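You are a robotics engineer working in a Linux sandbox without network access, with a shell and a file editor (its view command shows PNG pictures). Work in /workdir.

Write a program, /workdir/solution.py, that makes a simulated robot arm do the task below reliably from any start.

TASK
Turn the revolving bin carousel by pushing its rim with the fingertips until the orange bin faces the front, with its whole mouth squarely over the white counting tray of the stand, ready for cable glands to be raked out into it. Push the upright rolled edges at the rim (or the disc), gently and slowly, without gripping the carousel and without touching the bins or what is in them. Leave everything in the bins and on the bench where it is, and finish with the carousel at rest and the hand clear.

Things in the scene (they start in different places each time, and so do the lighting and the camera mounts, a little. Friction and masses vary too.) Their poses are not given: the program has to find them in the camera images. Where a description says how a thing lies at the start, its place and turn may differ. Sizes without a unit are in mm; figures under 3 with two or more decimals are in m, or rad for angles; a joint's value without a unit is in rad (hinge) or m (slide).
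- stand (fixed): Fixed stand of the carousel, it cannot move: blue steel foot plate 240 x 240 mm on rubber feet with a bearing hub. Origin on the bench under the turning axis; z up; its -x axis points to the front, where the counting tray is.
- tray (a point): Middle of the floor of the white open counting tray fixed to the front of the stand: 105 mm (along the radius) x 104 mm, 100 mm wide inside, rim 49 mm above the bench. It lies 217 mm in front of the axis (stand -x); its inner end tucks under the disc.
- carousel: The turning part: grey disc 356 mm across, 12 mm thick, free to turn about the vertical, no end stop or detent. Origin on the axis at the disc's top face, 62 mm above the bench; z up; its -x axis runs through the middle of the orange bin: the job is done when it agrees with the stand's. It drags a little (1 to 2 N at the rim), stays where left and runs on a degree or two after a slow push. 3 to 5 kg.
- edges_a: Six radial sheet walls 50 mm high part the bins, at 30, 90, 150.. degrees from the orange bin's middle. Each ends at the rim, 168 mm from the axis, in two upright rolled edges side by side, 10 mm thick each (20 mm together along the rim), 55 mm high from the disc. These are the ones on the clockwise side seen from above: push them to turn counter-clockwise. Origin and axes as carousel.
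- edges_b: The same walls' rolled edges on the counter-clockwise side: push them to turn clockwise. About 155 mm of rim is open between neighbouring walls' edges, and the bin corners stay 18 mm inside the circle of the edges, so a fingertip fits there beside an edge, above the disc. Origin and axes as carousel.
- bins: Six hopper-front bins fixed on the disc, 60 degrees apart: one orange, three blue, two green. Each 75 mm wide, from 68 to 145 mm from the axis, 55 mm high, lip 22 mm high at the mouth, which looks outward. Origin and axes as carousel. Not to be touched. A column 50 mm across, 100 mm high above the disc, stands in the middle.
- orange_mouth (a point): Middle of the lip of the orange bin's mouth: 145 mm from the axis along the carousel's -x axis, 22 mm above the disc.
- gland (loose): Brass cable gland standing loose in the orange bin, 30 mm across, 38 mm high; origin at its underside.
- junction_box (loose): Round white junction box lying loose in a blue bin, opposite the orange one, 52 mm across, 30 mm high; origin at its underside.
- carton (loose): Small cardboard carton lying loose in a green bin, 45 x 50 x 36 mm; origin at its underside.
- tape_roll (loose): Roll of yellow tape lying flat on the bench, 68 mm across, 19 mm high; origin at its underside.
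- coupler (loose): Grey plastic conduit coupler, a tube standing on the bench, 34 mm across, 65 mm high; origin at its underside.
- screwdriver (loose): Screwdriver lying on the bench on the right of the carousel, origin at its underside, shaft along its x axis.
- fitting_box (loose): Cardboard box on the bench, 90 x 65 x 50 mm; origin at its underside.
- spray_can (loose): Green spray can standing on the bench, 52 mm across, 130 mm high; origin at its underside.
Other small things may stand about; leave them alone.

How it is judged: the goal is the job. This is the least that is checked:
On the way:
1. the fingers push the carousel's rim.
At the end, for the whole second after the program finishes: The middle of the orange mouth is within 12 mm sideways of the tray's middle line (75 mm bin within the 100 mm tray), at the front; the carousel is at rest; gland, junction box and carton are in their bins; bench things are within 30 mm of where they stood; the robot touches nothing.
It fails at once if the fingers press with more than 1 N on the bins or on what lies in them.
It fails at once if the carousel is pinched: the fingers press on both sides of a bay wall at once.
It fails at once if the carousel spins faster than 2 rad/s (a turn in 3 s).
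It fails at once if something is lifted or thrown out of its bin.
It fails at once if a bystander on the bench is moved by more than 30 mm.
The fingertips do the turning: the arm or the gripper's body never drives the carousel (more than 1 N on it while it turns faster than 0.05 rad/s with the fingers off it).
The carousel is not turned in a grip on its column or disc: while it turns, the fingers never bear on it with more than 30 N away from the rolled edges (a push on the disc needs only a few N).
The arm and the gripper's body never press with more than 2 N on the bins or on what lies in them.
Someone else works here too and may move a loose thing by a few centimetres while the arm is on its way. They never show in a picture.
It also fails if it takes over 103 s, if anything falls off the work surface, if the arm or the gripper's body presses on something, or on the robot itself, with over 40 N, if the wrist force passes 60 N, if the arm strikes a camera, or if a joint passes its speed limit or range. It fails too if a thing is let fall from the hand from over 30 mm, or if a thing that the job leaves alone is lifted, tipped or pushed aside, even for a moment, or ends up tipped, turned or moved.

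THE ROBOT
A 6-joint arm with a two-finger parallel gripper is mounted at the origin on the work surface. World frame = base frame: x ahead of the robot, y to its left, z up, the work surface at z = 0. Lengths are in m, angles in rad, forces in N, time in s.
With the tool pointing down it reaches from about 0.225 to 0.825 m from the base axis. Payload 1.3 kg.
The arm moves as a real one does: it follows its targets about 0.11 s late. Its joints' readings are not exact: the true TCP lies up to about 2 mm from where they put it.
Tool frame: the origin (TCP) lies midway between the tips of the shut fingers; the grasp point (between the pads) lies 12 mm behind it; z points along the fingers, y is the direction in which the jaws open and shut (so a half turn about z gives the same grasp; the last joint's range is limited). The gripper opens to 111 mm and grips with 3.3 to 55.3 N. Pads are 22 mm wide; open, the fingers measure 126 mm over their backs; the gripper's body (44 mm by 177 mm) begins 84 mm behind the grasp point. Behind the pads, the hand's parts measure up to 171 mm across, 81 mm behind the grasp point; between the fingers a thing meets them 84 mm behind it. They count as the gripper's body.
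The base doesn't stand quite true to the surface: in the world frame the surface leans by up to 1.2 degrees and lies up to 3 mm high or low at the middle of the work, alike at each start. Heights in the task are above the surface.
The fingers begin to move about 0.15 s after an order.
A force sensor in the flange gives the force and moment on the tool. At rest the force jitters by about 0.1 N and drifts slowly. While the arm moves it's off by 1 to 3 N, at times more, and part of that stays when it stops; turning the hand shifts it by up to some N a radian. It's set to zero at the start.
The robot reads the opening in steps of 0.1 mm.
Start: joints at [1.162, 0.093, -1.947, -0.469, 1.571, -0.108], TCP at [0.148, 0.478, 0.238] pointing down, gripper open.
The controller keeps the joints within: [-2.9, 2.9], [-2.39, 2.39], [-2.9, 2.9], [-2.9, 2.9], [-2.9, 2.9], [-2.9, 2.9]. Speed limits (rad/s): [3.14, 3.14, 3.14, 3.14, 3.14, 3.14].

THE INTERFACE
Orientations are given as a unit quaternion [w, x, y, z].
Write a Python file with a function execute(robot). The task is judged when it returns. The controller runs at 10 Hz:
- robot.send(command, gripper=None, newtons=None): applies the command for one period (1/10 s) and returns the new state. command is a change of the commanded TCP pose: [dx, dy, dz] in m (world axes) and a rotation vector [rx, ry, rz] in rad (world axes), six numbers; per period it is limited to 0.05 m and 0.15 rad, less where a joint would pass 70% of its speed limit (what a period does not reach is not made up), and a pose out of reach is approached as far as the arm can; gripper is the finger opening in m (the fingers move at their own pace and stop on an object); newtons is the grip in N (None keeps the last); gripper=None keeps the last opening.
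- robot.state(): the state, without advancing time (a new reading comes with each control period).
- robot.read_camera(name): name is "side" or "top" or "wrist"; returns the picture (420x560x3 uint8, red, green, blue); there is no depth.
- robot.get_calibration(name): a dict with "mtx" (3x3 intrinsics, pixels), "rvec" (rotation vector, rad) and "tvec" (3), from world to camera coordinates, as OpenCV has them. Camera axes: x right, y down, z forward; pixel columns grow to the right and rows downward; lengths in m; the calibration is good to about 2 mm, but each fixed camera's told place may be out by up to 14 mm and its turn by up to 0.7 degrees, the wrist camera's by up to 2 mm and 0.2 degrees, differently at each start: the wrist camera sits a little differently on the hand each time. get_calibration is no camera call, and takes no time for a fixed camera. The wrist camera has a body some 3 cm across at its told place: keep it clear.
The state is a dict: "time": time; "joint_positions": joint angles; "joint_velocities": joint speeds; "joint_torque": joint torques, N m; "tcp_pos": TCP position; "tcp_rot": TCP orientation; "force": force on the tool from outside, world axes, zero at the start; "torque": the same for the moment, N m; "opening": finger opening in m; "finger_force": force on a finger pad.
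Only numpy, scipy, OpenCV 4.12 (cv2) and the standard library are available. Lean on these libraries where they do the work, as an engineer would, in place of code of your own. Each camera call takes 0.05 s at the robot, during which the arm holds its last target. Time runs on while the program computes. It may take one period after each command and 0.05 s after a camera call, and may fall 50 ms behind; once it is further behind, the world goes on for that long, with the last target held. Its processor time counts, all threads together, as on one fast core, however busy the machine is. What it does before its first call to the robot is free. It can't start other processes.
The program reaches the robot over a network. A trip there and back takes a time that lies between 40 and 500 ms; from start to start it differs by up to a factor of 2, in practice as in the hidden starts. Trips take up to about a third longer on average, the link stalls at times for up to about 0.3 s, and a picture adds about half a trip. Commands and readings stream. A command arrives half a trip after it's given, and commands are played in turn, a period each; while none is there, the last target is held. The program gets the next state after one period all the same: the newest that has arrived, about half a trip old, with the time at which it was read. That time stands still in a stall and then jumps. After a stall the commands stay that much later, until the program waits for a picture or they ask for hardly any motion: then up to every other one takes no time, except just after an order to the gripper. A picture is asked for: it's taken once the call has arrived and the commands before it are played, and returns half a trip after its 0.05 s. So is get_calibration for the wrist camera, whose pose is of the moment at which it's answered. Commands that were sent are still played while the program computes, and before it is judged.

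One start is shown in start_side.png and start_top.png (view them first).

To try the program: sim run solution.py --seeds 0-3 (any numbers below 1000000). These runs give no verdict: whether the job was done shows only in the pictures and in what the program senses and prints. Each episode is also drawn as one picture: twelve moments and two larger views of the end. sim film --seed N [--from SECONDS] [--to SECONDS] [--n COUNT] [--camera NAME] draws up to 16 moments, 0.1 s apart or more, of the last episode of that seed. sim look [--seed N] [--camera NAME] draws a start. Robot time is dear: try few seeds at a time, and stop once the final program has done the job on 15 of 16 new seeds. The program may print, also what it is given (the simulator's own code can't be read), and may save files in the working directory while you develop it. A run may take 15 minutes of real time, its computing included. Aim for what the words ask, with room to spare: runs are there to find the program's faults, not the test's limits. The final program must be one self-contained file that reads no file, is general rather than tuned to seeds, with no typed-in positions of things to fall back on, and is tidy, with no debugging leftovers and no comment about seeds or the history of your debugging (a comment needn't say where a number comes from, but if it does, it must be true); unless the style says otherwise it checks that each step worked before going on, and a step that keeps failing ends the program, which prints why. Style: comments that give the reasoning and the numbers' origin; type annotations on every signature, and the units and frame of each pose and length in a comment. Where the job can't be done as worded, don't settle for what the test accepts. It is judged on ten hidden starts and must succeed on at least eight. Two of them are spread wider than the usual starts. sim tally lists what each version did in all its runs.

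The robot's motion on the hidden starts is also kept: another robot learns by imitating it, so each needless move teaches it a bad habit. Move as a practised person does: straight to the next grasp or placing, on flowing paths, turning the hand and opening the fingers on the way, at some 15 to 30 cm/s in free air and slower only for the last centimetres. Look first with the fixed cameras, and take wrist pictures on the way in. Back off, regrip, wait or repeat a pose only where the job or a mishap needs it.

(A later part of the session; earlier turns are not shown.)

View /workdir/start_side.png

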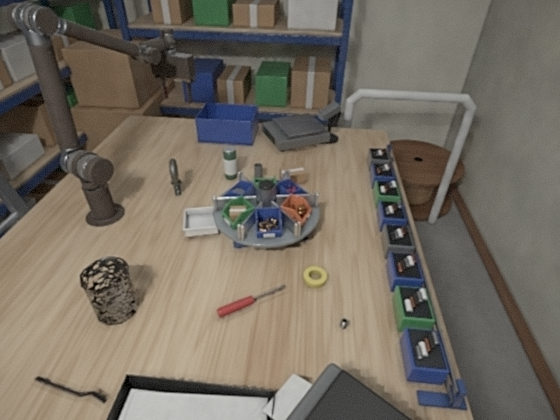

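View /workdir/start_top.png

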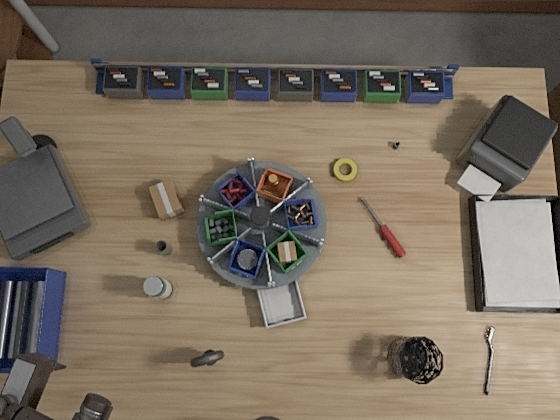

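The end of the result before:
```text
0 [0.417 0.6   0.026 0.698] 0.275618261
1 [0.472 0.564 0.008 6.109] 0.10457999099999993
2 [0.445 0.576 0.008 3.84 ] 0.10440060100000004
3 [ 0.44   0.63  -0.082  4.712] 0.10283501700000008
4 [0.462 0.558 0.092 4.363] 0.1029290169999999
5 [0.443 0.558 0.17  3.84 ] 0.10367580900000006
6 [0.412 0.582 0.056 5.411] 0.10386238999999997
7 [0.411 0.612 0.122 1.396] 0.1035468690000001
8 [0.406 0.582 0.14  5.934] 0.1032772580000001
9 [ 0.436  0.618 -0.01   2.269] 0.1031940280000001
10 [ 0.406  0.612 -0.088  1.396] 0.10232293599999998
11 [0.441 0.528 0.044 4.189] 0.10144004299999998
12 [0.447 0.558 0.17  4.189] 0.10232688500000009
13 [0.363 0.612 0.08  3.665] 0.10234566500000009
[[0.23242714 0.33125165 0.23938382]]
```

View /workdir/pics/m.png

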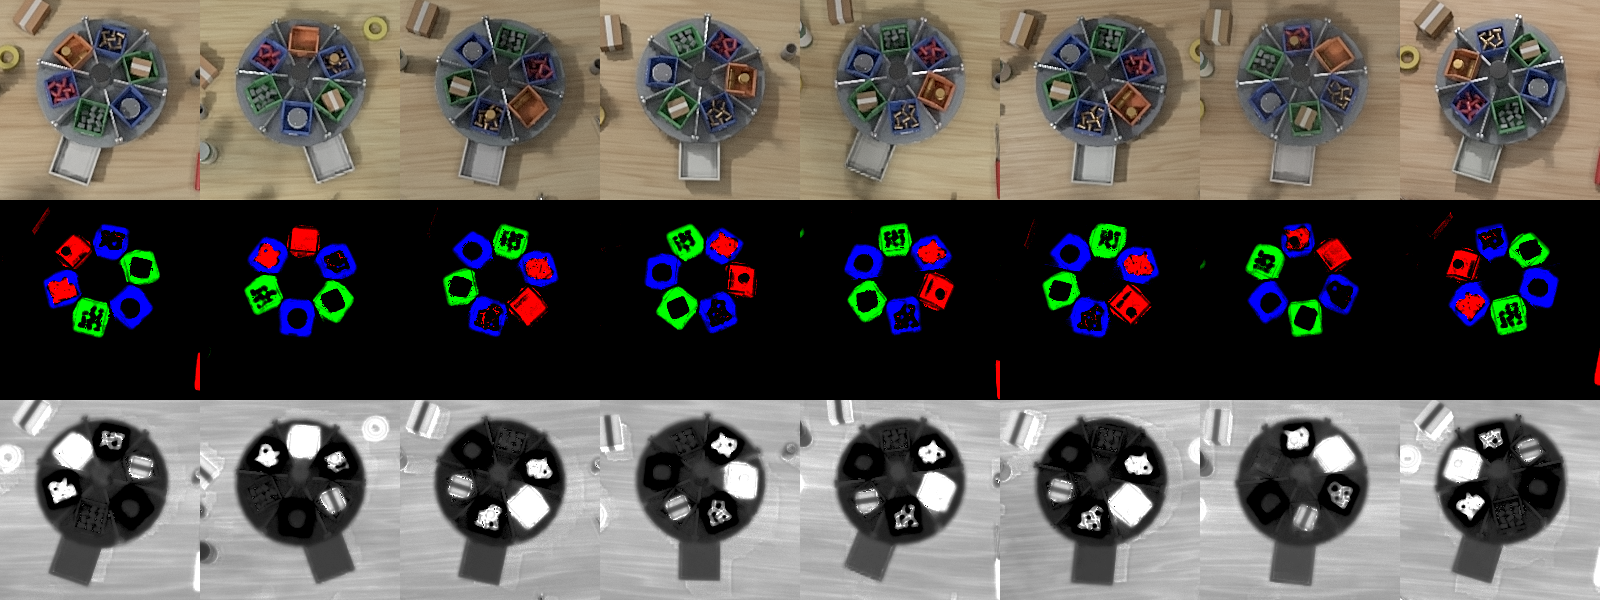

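```bash
cd /workdir; (cat c0.py; cat <<'E'
import pickle
def execute(robot):
    out={"top":robot.read_camera("top"),"top_c":robot.get_calibration("top"),"w":[]}
    _,cx,cy,a=coarse(out["top"],out["top_c"]);s=robot.state()
    cur=[s["tcp_pos"].copy(),R.from_quat(np.roll(s["tcp_rot"],-1))]
    def go(p,r,n):
        d=np.r_[p-cur[0],(r*cur[1].inv()).as_rotvec()];t=np.linspace(0,1,n+1)
        for k in np.diff(3*t**2-2*t**3):robot.send(d*k,gripper=0.0,newtons=20)
        cur[:]=p,r
    go(cur[0]+[0,0,.07],cur[1],6)
    for ang,rad,z,n in[(130,.14,.29,25),(180,.168,.15,18),(240,.168,.24,18)]:
        b=np.radians(ang);go(np.array([cx+rad*np.cos(b),cy+rad*np.sin(b),z]),R.from_euler("z",b-np.pi)*R.from_euler("x",np.pi),n)
        s0=robot.state();im=robot.read_camera("wrist");s=robot.state();c=robot.get_calibration("wrist");s2=robot.state()
        r=R.from_rotvec(c["rvec"]);T=R.from_quat(np.roll(s2["tcp_rot"],-1))
        print(s0["time"],s["time"],s2["time"],np.round(1e3*(np.array([s0["tcp_pos"],s["tcp_pos"],s2["tcp_pos"]])-cur[0]),1).tolist(),s2["joint_positions"].round(2),s2["force"].round(1),s2["opening"])
        print("  HE",T.inv().apply(-r.inv().apply(c["tvec"])-s2["tcp_pos"]).round(4),(r*T).as_rotvec().round(4))
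        out["w"].append((im,c,s2,robot.read_camera("top"),robot.read_camera("side")))
    pickle.dump(out,open("/workdir/d/w%d.pkl"%int(cy*1000+500),"wb"))
E
) > g2.py; sim run g2.py --seeds 0-1; python3 - <<'E'
import pickle,glob,cv2,numpy as np
F=sorted(glob.glob("d/w*"));print(F);D=[pickle.load(open(f,"rb")) for f in F]
cv2.imwrite("pics/m.png",np.vstack([np.hstack([w[0] for w in d["w"]]) for d in D]+[np.hstack([w[k] for w in D[0]["w"]]) for k in (3,4)])[...,::-1])
E
```

View /workdir/pics/m.png

```text
seed 0: ran (10.77 s, 0.12 s of it while the program computed)
  peaks (forces smoothed over 0.04 s; joint_speed as a share of its limit): {'wrist_N': 0.92, 'joint_speed': 0.35}
  printed:
    3.3833 3.6167 3.7333 [[-7.3, 2.7, 3.3], [2.7, -2.3, 2.2], [3.4, -0.3, 1.8]] [ 0.16  0.12 -1.75 -0.29  1.56  1.04] [  3.5 -11.4  -0.9] 0.000512
      HE [ 0.0842  0.0236 -0.1637] [ 0.2299  0.2307 -1.5585]
    5.9917 6.2333 6.35 [[10.2, 10.5, 11.4], [5.6, 3.3, 3.8], [4.9, 2.1, 2.8]] [-0.05  0.09 -2.27 -0.81  1.56 -0.06] [ 5.8 -5.5  0.3] 0.000512
      HE [ 0.0842  0.0236 -0.1637] [ 0.2299  0.2307 -1.5585]
    8.6083 8.8417 8.9667 [[-3.8, 3.5, -6.5], [1.2, -1.0, -1.3], [2.3, -1.1, 0.2]] [-0.33  0.16 -1.86 -0.46  1.58 -1.37] [ 0.7 -0.8  0.1] 0.000512
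      HE [ 0.0843  0.0236 -0.1638] [ 0.2298  0.2306 -1.5584]
seed 1: ran (10.05 s, 0.12 s of it while the program computed)
  peaks (forces smoothed over 0.04 s; joint_speed as a share of its limit): {'wrist_N': 0.91, 'joint_speed': 0.35}
  printed:
    3.35 3.525 3.6 [[-3.8, 0.0, 3.1], [2.5, -1.9, 2.2], [3.1, -0.7, 1.9]] [ 0.13  0.02 -1.85 -0.3   1.56  1.01] [-6.7  4.2 -1. ] 0.000512
      HE [ 0.0842  0.0236 -0.1637] [ 0.2299  0.2307 -1.5585]
    5.75 5.9083 5.9917 [[9.1, 7.3, 9.2], [6.2, 3.3, 4.4], [5.4, 2.5, 3.3]] [-0.1   0.   -2.37 -0.81  1.56 -0.11] [-6.9  0.5  0.1] 0.000512
      HE [ 0.0843  0.0235 -0.1638] [ 0.2299  0.2305 -1.5583]
    8.125 8.2917 8.3667 [[-2.4, 2.1, -5.0], [0.9, -0.9, -1.6], [1.9, -0.7, -0.4]] [-0.39  0.09 -1.95 -0.47  1.58 -1.43] [-1.4 -0.6  0.6] 0.000512
      HE [ 0.0842  0.0236 -0.1637] [ 0.2299  0.2307 -1.5585]
seed 0 drawn, picture: /workdir/pics/film_16_0.png
seed 1 drawn, picture: /workdir/pics/film_16_1.png
2 run
['d/w508.pkl', 'd/w526.pkl']
```

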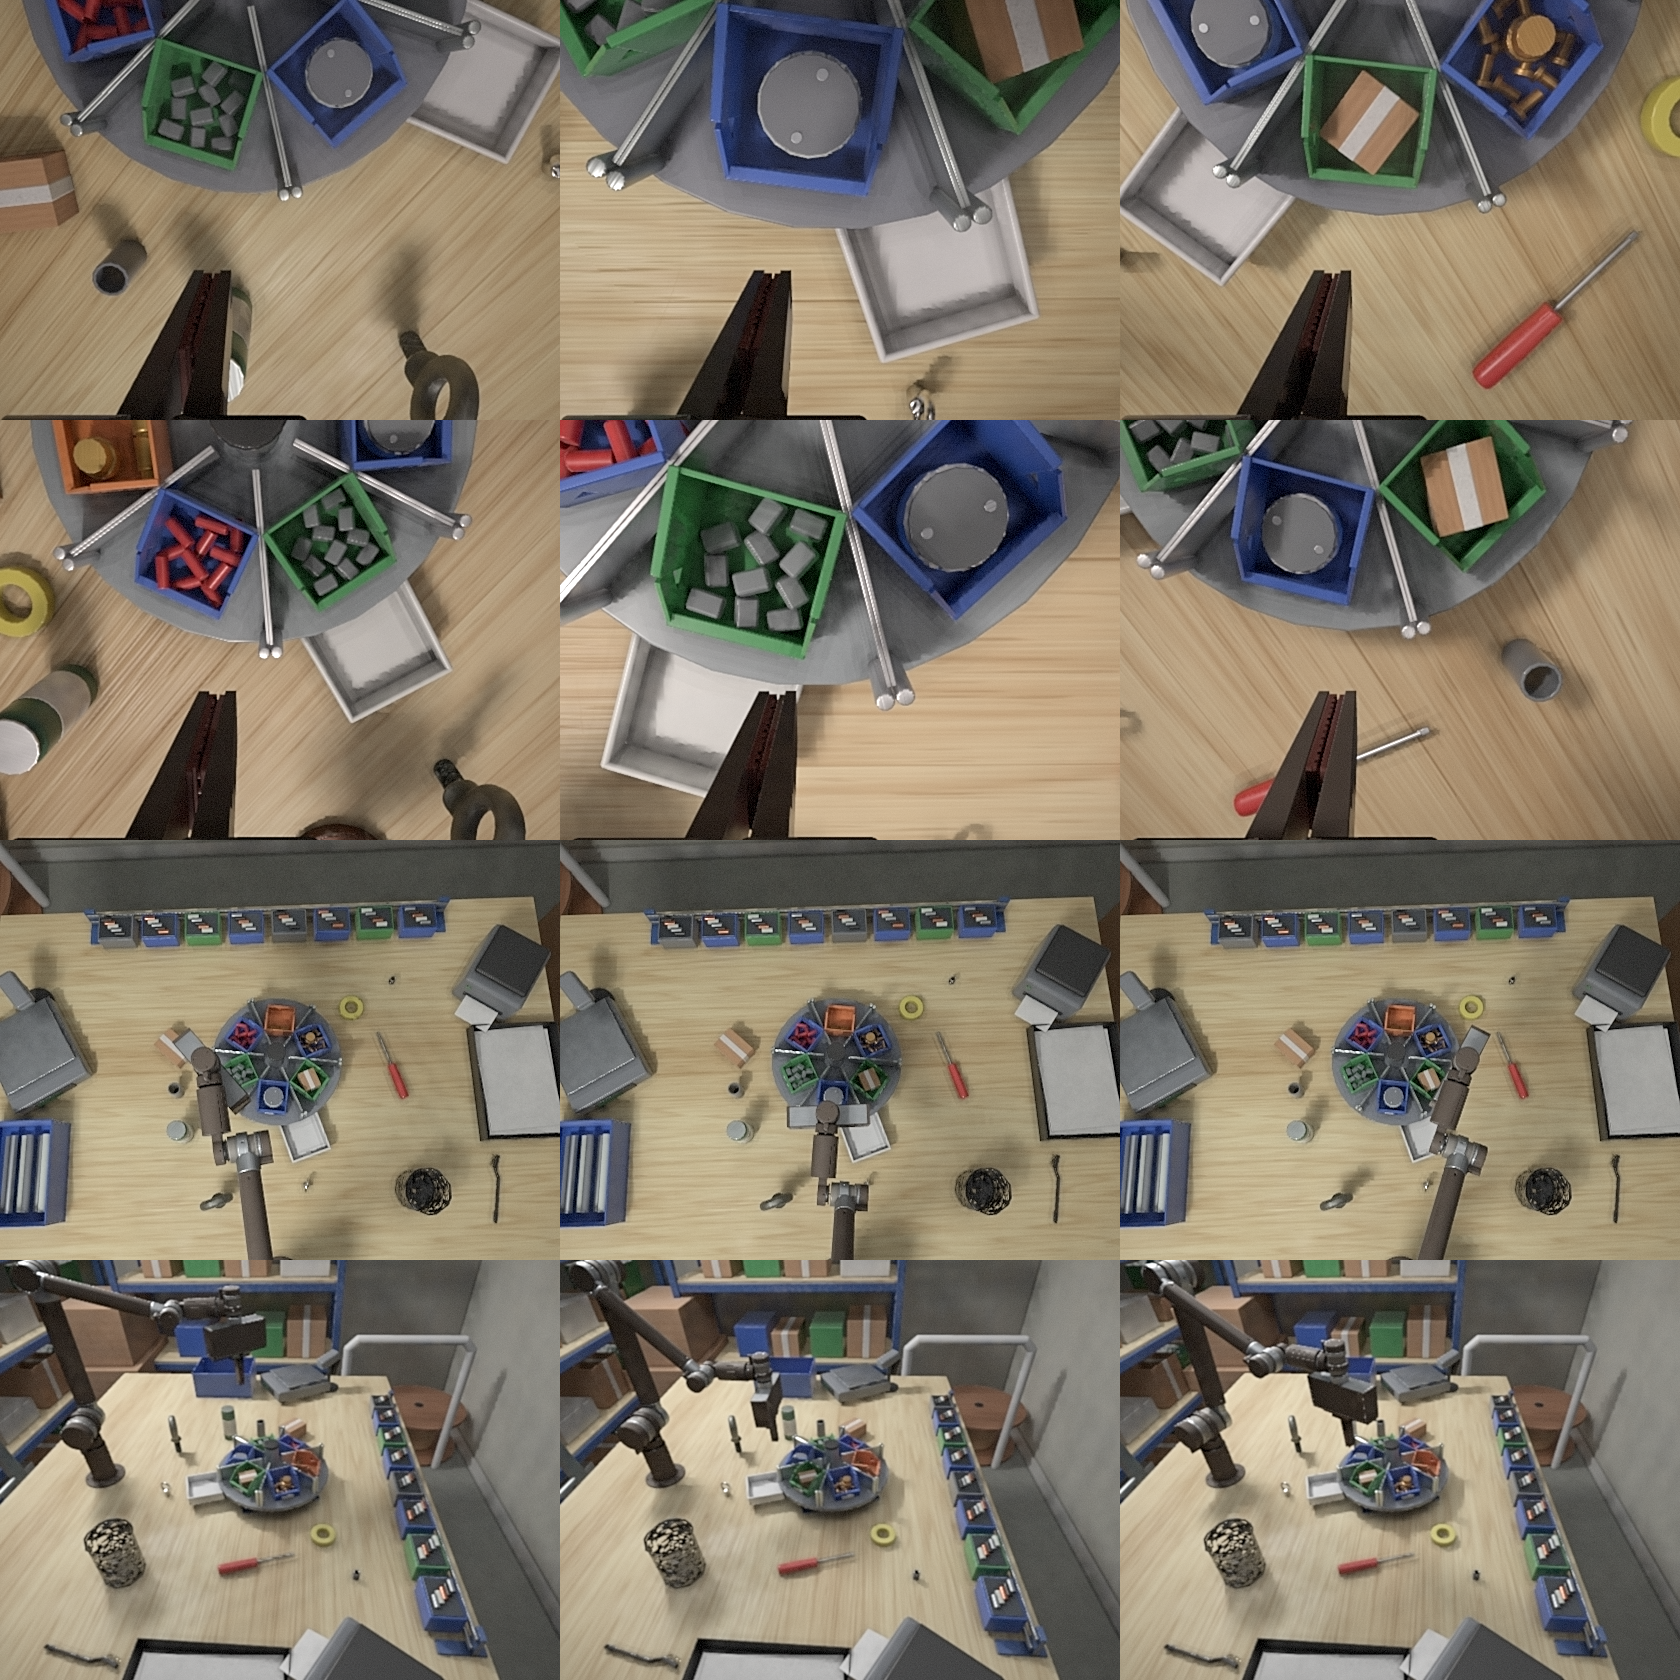

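```bash
cd /workdir; cat > solution.py <<'E'
"""Turn the bin carousel until the orange bin faces the counting tray.

The top camera finds the carousel and the turn it needs. One wrist picture on the way in
places it exactly in the arm's frame. The shut fingers then go down behind a rolled edge and
push it round in one stroke, on the robot's side of the carousel. The top camera checks the
result: it sees both the bins and the tray, so its own mounting error cancels.

Lengths are in m, angles in rad, times in s and forces in N. Positions are in the world (base)
frame unless a comment says otherwise. A "bearing" is a direction seen from the carousel's axis,
counter-clockwise from world +x. A hand "pose" is [x, y, z, yaw]: the TCP in the world frame,
fingers straight down, with the tool's x axis turned by yaw from world +x.
"""
from typing import NamedTuple

import cv2
import numpy as np
from scipy.ndimage import gaussian_filter1d, map_coordinates
from scipy.optimize import least_squares
from scipy.spatial.transform import Rotation

# Sizes from the task description (m): radii from the carousel's axis, heights above the bench.
DISC_RADIUS, DISC_BOTTOM, DISC_TOP = 0.178, 0.050, 0.062
EDGE_RADIUS, EDGE_THICKNESS, EDGE_TOP = 0.168, 0.010, DISC_TOP + 0.055
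BIN_BACK, BIN_MOUTH, BIN_HALF_WIDTH = 0.068, 0.145, 0.0375
BIN_TOP, BIN_LIP = DISC_TOP + 0.055, DISC_TOP + 0.022
TRAY_INNER, TRAY_OUTER, TRAY_HALF_WIDTH, TRAY_TOP = 0.1645, 0.2695, 0.052, 0.049
BAY = np.pi / 3  # rad between neighbouring bins, and between neighbouring walls
# Sizes that the description leaves out, estimated from pictures (m).
BIN_SHOULDER = 0.122  # radius at which a bin's sides start to slope down to the lip
TRAY_BOTTOM = 0.025  # above the bench
FINGER_HALF_THICKNESS = 0.0085  # from the TCP to a shut finger's back, along tool y

# Channels of colour_features(), and the bins' colours going round from the orange one.
ORANGE, BLUE, GREEN, GREY = range(4)
BIN_COLOURS = (ORANGE, BLUE, GREEN, BLUE, GREEN, BLUE)

# The fingertips overlap the edge by 22 mm, which keeps them 11 mm above the bins' lips.
PUSH_HEIGHT = EDGE_TOP - 0.022  # m above the bench
HOVER_HEIGHT = EDGE_TOP + 0.055  # m above the bench; also clears the 162 mm high column
# From here the wrist camera sees three bins and over a third of the rim.
VIEW_RADIUS, VIEW_HEIGHT = 0.140, 0.260  # m from the axis, m above the bench
CONTACT_LAG = (EDGE_THICKNESS + FINGER_HALF_THICKNESS) / EDGE_RADIUS  # rad, TCP behind the wall
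ENTRY_GAP = 0.013  # m along the rim; over twice the stated wrist camera and arm errors together

FREE_SPEED, FREE_ACCEL = 0.28, 0.6  # m/s, m/s^2
YAW_SPEED = 1.2  # rad/s; under the controller's 1.5, so that no command is cut short
TOUCH_SPEED = 0.03  # m/s when the finger meets the edge
PUSH_SPEED = 0.075  # m/s; the carousel turns at 0.45 rad/s
# The least drag on the heaviest carousel (1 N, 5 kg) brakes the rim at about 0.35 m/s^2.
# The finger brakes far more softly, so the edge stays on it and does not run on.
PUSH_ACCEL = 0.06  # m/s^2
PERIOD = 0.1  # s per command

AIM_TOLERANCE = 0.004 / BIN_MOUTH  # rad; 4 mm at the mouth, a third of what is allowed
DONE_TOLERANCE = 0.006 / BIN_MOUTH  # rad; wider, so that picture noise starts no new stroke
MAX_TRIES = 3
# The force reading wanders by some N per radian of hand turn, so only a quick rise is a knock.
KNOCK_FORCE, KNOCK_PERIODS = 10.0, 5  # N, within this many periods


class StepFailed(Exception):
    """A step did not work; the message says why."""


class Knock(StepFailed):
    """The hand met much more force than turning the carousel takes."""


class Carousel(NamedTuple):
    """The carousel in the world frame, as one camera sees it."""

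    x: float  # m, axis
    y: float  # m, axis
    z: float  # m, bench surface under it
    orange: float  # rad, bearing of the orange bin's middle
    tray: float  # rad, bearing of the tray's middle line

    def turn_needed(self) -> float:
        """Shortest turn (rad, counter-clockwise positive) that brings the bin to the tray."""
        return float(wrap(self.tray - self.orange))


class Camera(NamedTuple):
    """A pinhole camera."""

    matrix: np.ndarray  # intrinsics, pixels
    rotation: Rotation  # camera axes to world axes
    position: np.ndarray  # m, world

    def project(self, points: np.ndarray) -> np.ndarray:
        """Pixels (..., 2: column, row) of world points (..., 3; m)."""
        rays = (points - self.position) @ self.rotation.as_matrix() @ self.matrix.T
        return rays[..., :2] / rays[..., 2:]


def wrap(angle: float | np.ndarray) -> float | np.ndarray:
    """The same angle (rad) within half a turn of zero."""
    return (angle + np.pi) % (2 * np.pi) - np.pi


def told_camera(robot: Any, name: str) -> Camera:
    """The camera as its calibration has it now."""
    told = robot.get_calibration(name)
    rotation = Rotation.from_rotvec(told["rvec"]).inv()
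    return Camera(told["mtx"], rotation, -rotation.apply(told["tvec"]))


# ---------------------------------------------------------------------------- seeing

def colour_features(picture: np.ndarray) -> np.ndarray:
    """How orange, blue, green and grey (less warm than the wooden bench) each pixel is.

    Dividing by the brightness takes out shadows; the added 30 calms the noise in dark pixels.
    """
    rgb = picture.astype(np.float32)
    r, g, b = np.moveaxis(rgb / (rgb.sum(axis=2, keepdims=True) + 30), 2, 0)
    return np.dstack([r - g, b - np.maximum(r, g), g - np.maximum(r, b), b - r])


def sample(image: np.ndarray, camera: Camera, x: np.ndarray, y: np.ndarray, z: float) -> np.ndarray:
    """The image's values at a 2-D grid of world points (m) of one height."""
    pixels = camera.project(np.dstack([x, y, np.full_like(x, z)]))
    return cv2.remap(image, pixels.astype(np.float32), None, cv2.INTER_LINEAR)


def search_bench(features: np.ndarray, camera: Camera) -> Carousel:
    """Find the ring of coloured bins anywhere within reach, and the tray beside it, roughly."""
    cell, half = 0.006, 30  # m per cell of the plan view; half the template's side, in cells
    xs, ys = np.arange(0.1, 1.05, cell), np.arange(-0.6, 0.6, cell)
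    # The thresholds lie above the wood's and the disc's values, and below the bins'.
    coloured = np.clip((features[..., :GREY] - np.float32([0.10, 0.03, 0.02])) / 0.07, 0, 1)
    plan = sample(coloured, camera, *np.meshgrid(xs, ys, indexing="ij"), (BIN_TOP + BIN_LIP) / 2)
    dx, dy = np.mgrid[-half:half + 1, -half:half + 1] * cell
    matches = []
    for orange in np.radians(np.arange(0, 360, 10)):
        template = np.zeros(dx.shape + (3,), np.float32)
        for index, colour in enumerate(BIN_COLOURS):
            local = (dx + 1j * dy) * np.exp(-1j * (orange + index * BAY))
            template[(local.real > BIN_BACK) & (local.real < BIN_MOUTH)
                     & (abs(local.imag) < BIN_HALF_WIDTH), colour] = 1
        scores = cv2.matchTemplate(plan, template - template.mean(axis=(0, 1)), cv2.TM_CCORR)
        _, score, _, (column, row) = cv2.minMaxLoc(scores)
        matches.append((score / template.sum(), xs[row + half], ys[column + half], orange))
    score, x, y, orange = max(matches)
    if score < 0.2:  # the carousel scores about 0.4, as the contents hide part of each bin
        raise StepFailed("the top camera shows no carousel")

    # The tray is a grey patch just outside the disc with bare wood on both sides of it.
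    bearings = np.radians(np.arange(0, 360, 2))
    along, across = np.meshgrid(np.linspace(DISC_RADIUS + 0.015, TRAY_OUTER - 0.008, 10),
                                np.linspace(-1.4, 1.4, 28) * TRAY_HALF_WIDTH)
    spots = x + 1j * y + np.outer(np.exp(1j * bearings), along + 1j * across)
    grey = sample(features, camera, spots.real, spots.imag, TRAY_TOP)[..., GREY]
    grey = np.clip(grey, np.median(grey), 0)  # nothing counts for less than wood or more than white
    inside = abs(across.ravel()) < TRAY_HALF_WIDTH
    contrast = grey[:, inside].mean(axis=1) - grey[:, ~inside].mean(axis=1)
    return Carousel(x, y, 0.0, orange, bearings[np.argmax(contrast)])


def prism(profile: list[tuple[float, float]], half_width: float, bearing: float) -> np.ndarray:
    """Corners (m, world axes, from the stand's origin) of a widened (radius, height) profile."""
    corners = [(r, side, z) for r, z in profile for side in (-half_width, half_width)]
    return Rotation.from_rotvec([0, 0, bearing]).apply(corners)


def solids(carousel: Carousel) -> list[np.ndarray]:
    """World corners (m) of the convex parts: the six bins, the disc and, last, the tray."""
    bin_side = [(BIN_BACK, DISC_TOP), (BIN_BACK, BIN_TOP), (BIN_SHOULDER, BIN_TOP),
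                (BIN_MOUTH, BIN_LIP), (BIN_MOUTH, DISC_TOP)]
    tray_side = [(r, z) for r in (TRAY_INNER, TRAY_OUTER) for z in (TRAY_BOTTOM, TRAY_TOP)]
    rim = np.tile(DISC_RADIUS * np.exp(2j * np.pi * np.arange(36) / 36), 2)
    parts = [prism(bin_side, BIN_HALF_WIDTH, carousel.orange + index * BAY) for index in range(6)]
    parts.append(np.column_stack([rim.real, rim.imag, np.repeat([DISC_BOTTOM, DISC_TOP], 36)]))
    parts.append(prism(tray_side, TRAY_HALF_WIDTH, carousel.tray))
    return [part + carousel[:3] for part in parts]


class Outline:
    """Points on the parts' expected outlines, each paired with a colour step in the picture."""

    def __init__(self, features: np.ndarray, camera: Camera, guess: Carousel, reach: int) -> None:
        """Look for the steps up to `reach` pixels inside and outside the outlines."""
        self.camera = camera
        rows, count = [], 0
        for part, corners in enumerate(solids(guess)):
            pixels = camera.project(corners)
            hull = cv2.convexHull(pixels.astype(np.float32), returnPoints=False).ravel()
            for first, second in zip(hull, np.roll(hull, -1)):
                number = int(np.linalg.norm(pixels[second] - pixels[first]) / 3)  # 3 pixels apart
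                rows += [(part, count + first, count + second, (k + 0.5) / number)
                         for k in range(number)]
            count += len(corners)
        part, first, second, share = map(np.array, zip(*rows))
        pixels = camera.project(np.vstack(solids(guess)))
        side = pixels[second] - pixels[first]
        point = pixels[first] + share[:, None] * side
        outward = side[:, ::-1] * [1, -1] / np.linalg.norm(side, axis=1, keepdims=True)

        # The outline is where the part's own colour falls off most steeply going outward.
        offsets = np.arange(-reach - 2, reach + 2.1, 0.5)  # pixels
        line = point[:, None] + offsets[:, None] * outward[:, None]
        channel = np.array(BIN_COLOURS + (GREY, GREY))[part]
        each = np.arange(len(part))
        profile = cv2.remap(features, line.astype(np.float32), None, cv2.INTER_LINEAR)
        fall = -2 * gaussian_filter1d(profile[each, :, channel], 2, order=1, mode="nearest")
        steepest = fall.argmax(axis=1)
        in_picture = ((line >= 0) & (line <= np.array(features.shape[1::-1]) - 1)).all(axis=(1, 2))
        found = in_picture & (fall[each, steepest] > 0.012) & (abs(offsets[steepest]) <= reach)
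        self.part, self.first, self.second = part[found], first[found], second[found]
        self.share, self.outward = share[found, None], outward[found]
        self.seen = line[each, steepest][found]

    def misfit(self, carousel: Carousel) -> np.ndarray:
        """How far (pixels) each outline point of this carousel lies outside its colour step."""
        pixels = self.camera.project(np.vstack(solids(carousel)))
        point = (1 - self.share) * pixels[self.first] + self.share * pixels[self.second]
        return ((point - self.seen) * self.outward).sum(axis=1)


def fit_outlines(features: np.ndarray, camera: Camera, guess: Carousel, doubt: Carousel,
                 reaches: tuple[int, ...], need_tray: bool = False) -> Carousel:
    """Refine a guess until the parts' outlines lie on the picture's, with a narrowing search.

    `doubt` is how far (m, rad) each value of the guess may be out: what the picture does not
    show stays at the guess. `reaches` are the search widths in pixels, one for each round.
    """
    def moved(shift: np.ndarray) -> Carousel:
        return Carousel(*(np.array(guess) + shift * doubt))

    def residuals(shift: np.ndarray, outline: Outline, scale: float) -> np.ndarray:
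        # A Cauchy loss on the picture's part only: walls and the hand hide bits of the outlines.
        misfit = outline.misfit(moved(shift)) / scale
        return np.r_[np.sign(misfit) * np.sqrt(np.log1p(misfit ** 2)), 2 * shift]

    shift = np.zeros(len(guess))
    for reach in reaches:
        outline = Outline(features, camera, moved(shift), reach)
        shift = least_squares(residuals, shift, args=(outline, reach / 4), ftol=1e-4, max_nfev=8).x
    support = np.bincount(outline.part[abs(outline.misfit(moved(shift))) < 1.5], minlength=8)
    bins, disc, tray = support[:6], support[6], support[7]
    if (bins >= 15).sum() < 2 or disc < 30 or (need_tray and tray < 15):
        raise StepFailed(f"too few outline points fit: bins {bins}, disc {disc}, tray {tray}")
    print("DBG", support, len(outline.part))
    return moved(shift)
E
sed -i 's/^from typing import NamedTuple/from typing import Any, NamedTuple/; s/gaussian_filter1d, map_coordinates/gaussian_filter1d/' solution.py
cat > t1.py <<'E'
from solution import *
import pickle,time,glob
np.set_printoptions(precision=1,suppress=True,linewidth=200)
def cam(c):
    r=Rotation.from_rotvec(c["rvec"]).inv();return Camera(c["mtx"],r,-r.apply(c["tvec"]))
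def show(c):return np.r_[np.array(c[:3])*1e3,np.degrees(c[3:]),np.degrees(c.turn_needed())]
def draw(im,k,c,s=1):
    im=cv2.resize(im,None,fx=s,fy=s,interpolation=cv2.INTER_CUBIC)
    for p in solids(c):cv2.polylines(im,[cv2.convexHull((((k.project(p)+.5)*s-.5)*16).astype(np.int32))],True,(255,255,0),1,cv2.LINE_AA,4)
    if s>1:
        u,v=(k.project(np.array([c.x-.04,c.y,.06]))*s).astype(int);im=im[v-280:v+280,u-280:u+280]
    return im
def top(d):
    f=colour_features(d["top"]);k=cam(d["top_c"]);g=search_bench(f,k)
    return k,fit_outlines(f,k,g,Carousel(.02,.02,.02,.2,.2),(6,4,3),True)
if __name__=="__main__":
  T=[];W=[]
  for i in range(14):
    d=pickle.load(open(f"d/s{i}.pkl","rb"));t=time.process_time();k,c=top(d);print(i,show(c),time.process_time()-t);T.append(draw(d["top"],k,c,3))
  for f in sorted(glob.glob("d/w*")):
    d=pickle.load(open(f,"rb"));k,c=top(d);print(f,show(c))
    for w in d["w"]:
        t=time.process_time();kw=cam(w[1]);cw=fit_outlines(colour_features(w[0]),kw,c._replace(z=0),Carousel(.03,.03,.008,.05,.05),(40,20,8,4));print("  W",show(cw),time.process_time()-t);W.append(draw(w[0],kw,cw))
        print("  T",show(fit_outlines(colour_features(w[3]),k,c._replace(orange=c.orange+.05),Carousel(1e-5,1e-5,1e-5,.2,1e-5),(6,4,3))))
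  cv2.imwrite("pics/m.png",np.vstack([np.hstack(W[:3]),np.hstack(W[3:6]),np.hstack(T[3:6])])[...,::-1])
E
python3 t1.py
```

View /workdir/pics/m.png

```text
DBG [16 18 13 11 15 17 85 23] 309
0 [596.6  22.8  -3.2  43.  160.1 117.1] 0.13009633099999995
DBG [20 14 15  6 13  6 91 15] 304
1 [ 566.7    8.7  -18.1  351.   197.  -154. ] 0.12841960600000002
DBG [11 19 12 18 20 24 89 26] 315
2 [574.4   8.6   2.7 219.7 163.9 -55.8] 0.12508519699999998
DBG [14 17 16 23 20 25 83 25] 300
3 [631.7 -80.8  -4.1 268.2 184.1 -84.1] 0.1264273199999999
DBG [10 13 15 12  9 25 93 26] 320
4 [565.   94.6 -20.2 252.  162.5 -89.5] 0.13810736099999987
DBG [14 13 23 17 17 25 86 33] 322
5 [559.4 167.2 -15.3 224.1 169.7 -54.4] 0.13493909399999993
DBG [11  9  7 26 21 18 92 15] 325
6 [ 581.5   53.5    0.5  308.2  176.2 -132. ] 0.13624442700000006
DBG [26 23 20 23 27 22 72 33] 318
7 [613.8 120.6  -7.9  79.1 169.   89.9] 0.12924692799999993
Traceback (most recent call last):
  File "/workdir/t1.py", line 19, in <module>
    d=pickle.load(open(f"d/s{i}.pkl","rb"));t=time.process_time();k,c=top(d);print(i,show(c),time.process_time()-t);T.append(draw(d["top"],k,c,3))
                                                                      ~~~^^^
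  File "/workdir/t1.py", line 15, in top
    return k,fit_outlines(f,k,g,Carousel(.02,.02,.02,.2,.2),(6,4,3),True)
             ~~~~~~~~~~~~^^^^^^^^^^^^^^^^^^^^^^^^^^^^^^^^^^^^^^^^^^^^^^^^
  File "/workdir/solution.py", line 242, in fit_outlines
    raise StepFailed(f"too few outline points fit: bins {bins}, disc {disc}, tray {tray}")
solution.StepFailed: too few outline points fit: bins [15 15 14  9 10 17], disc 88, tray 13
```

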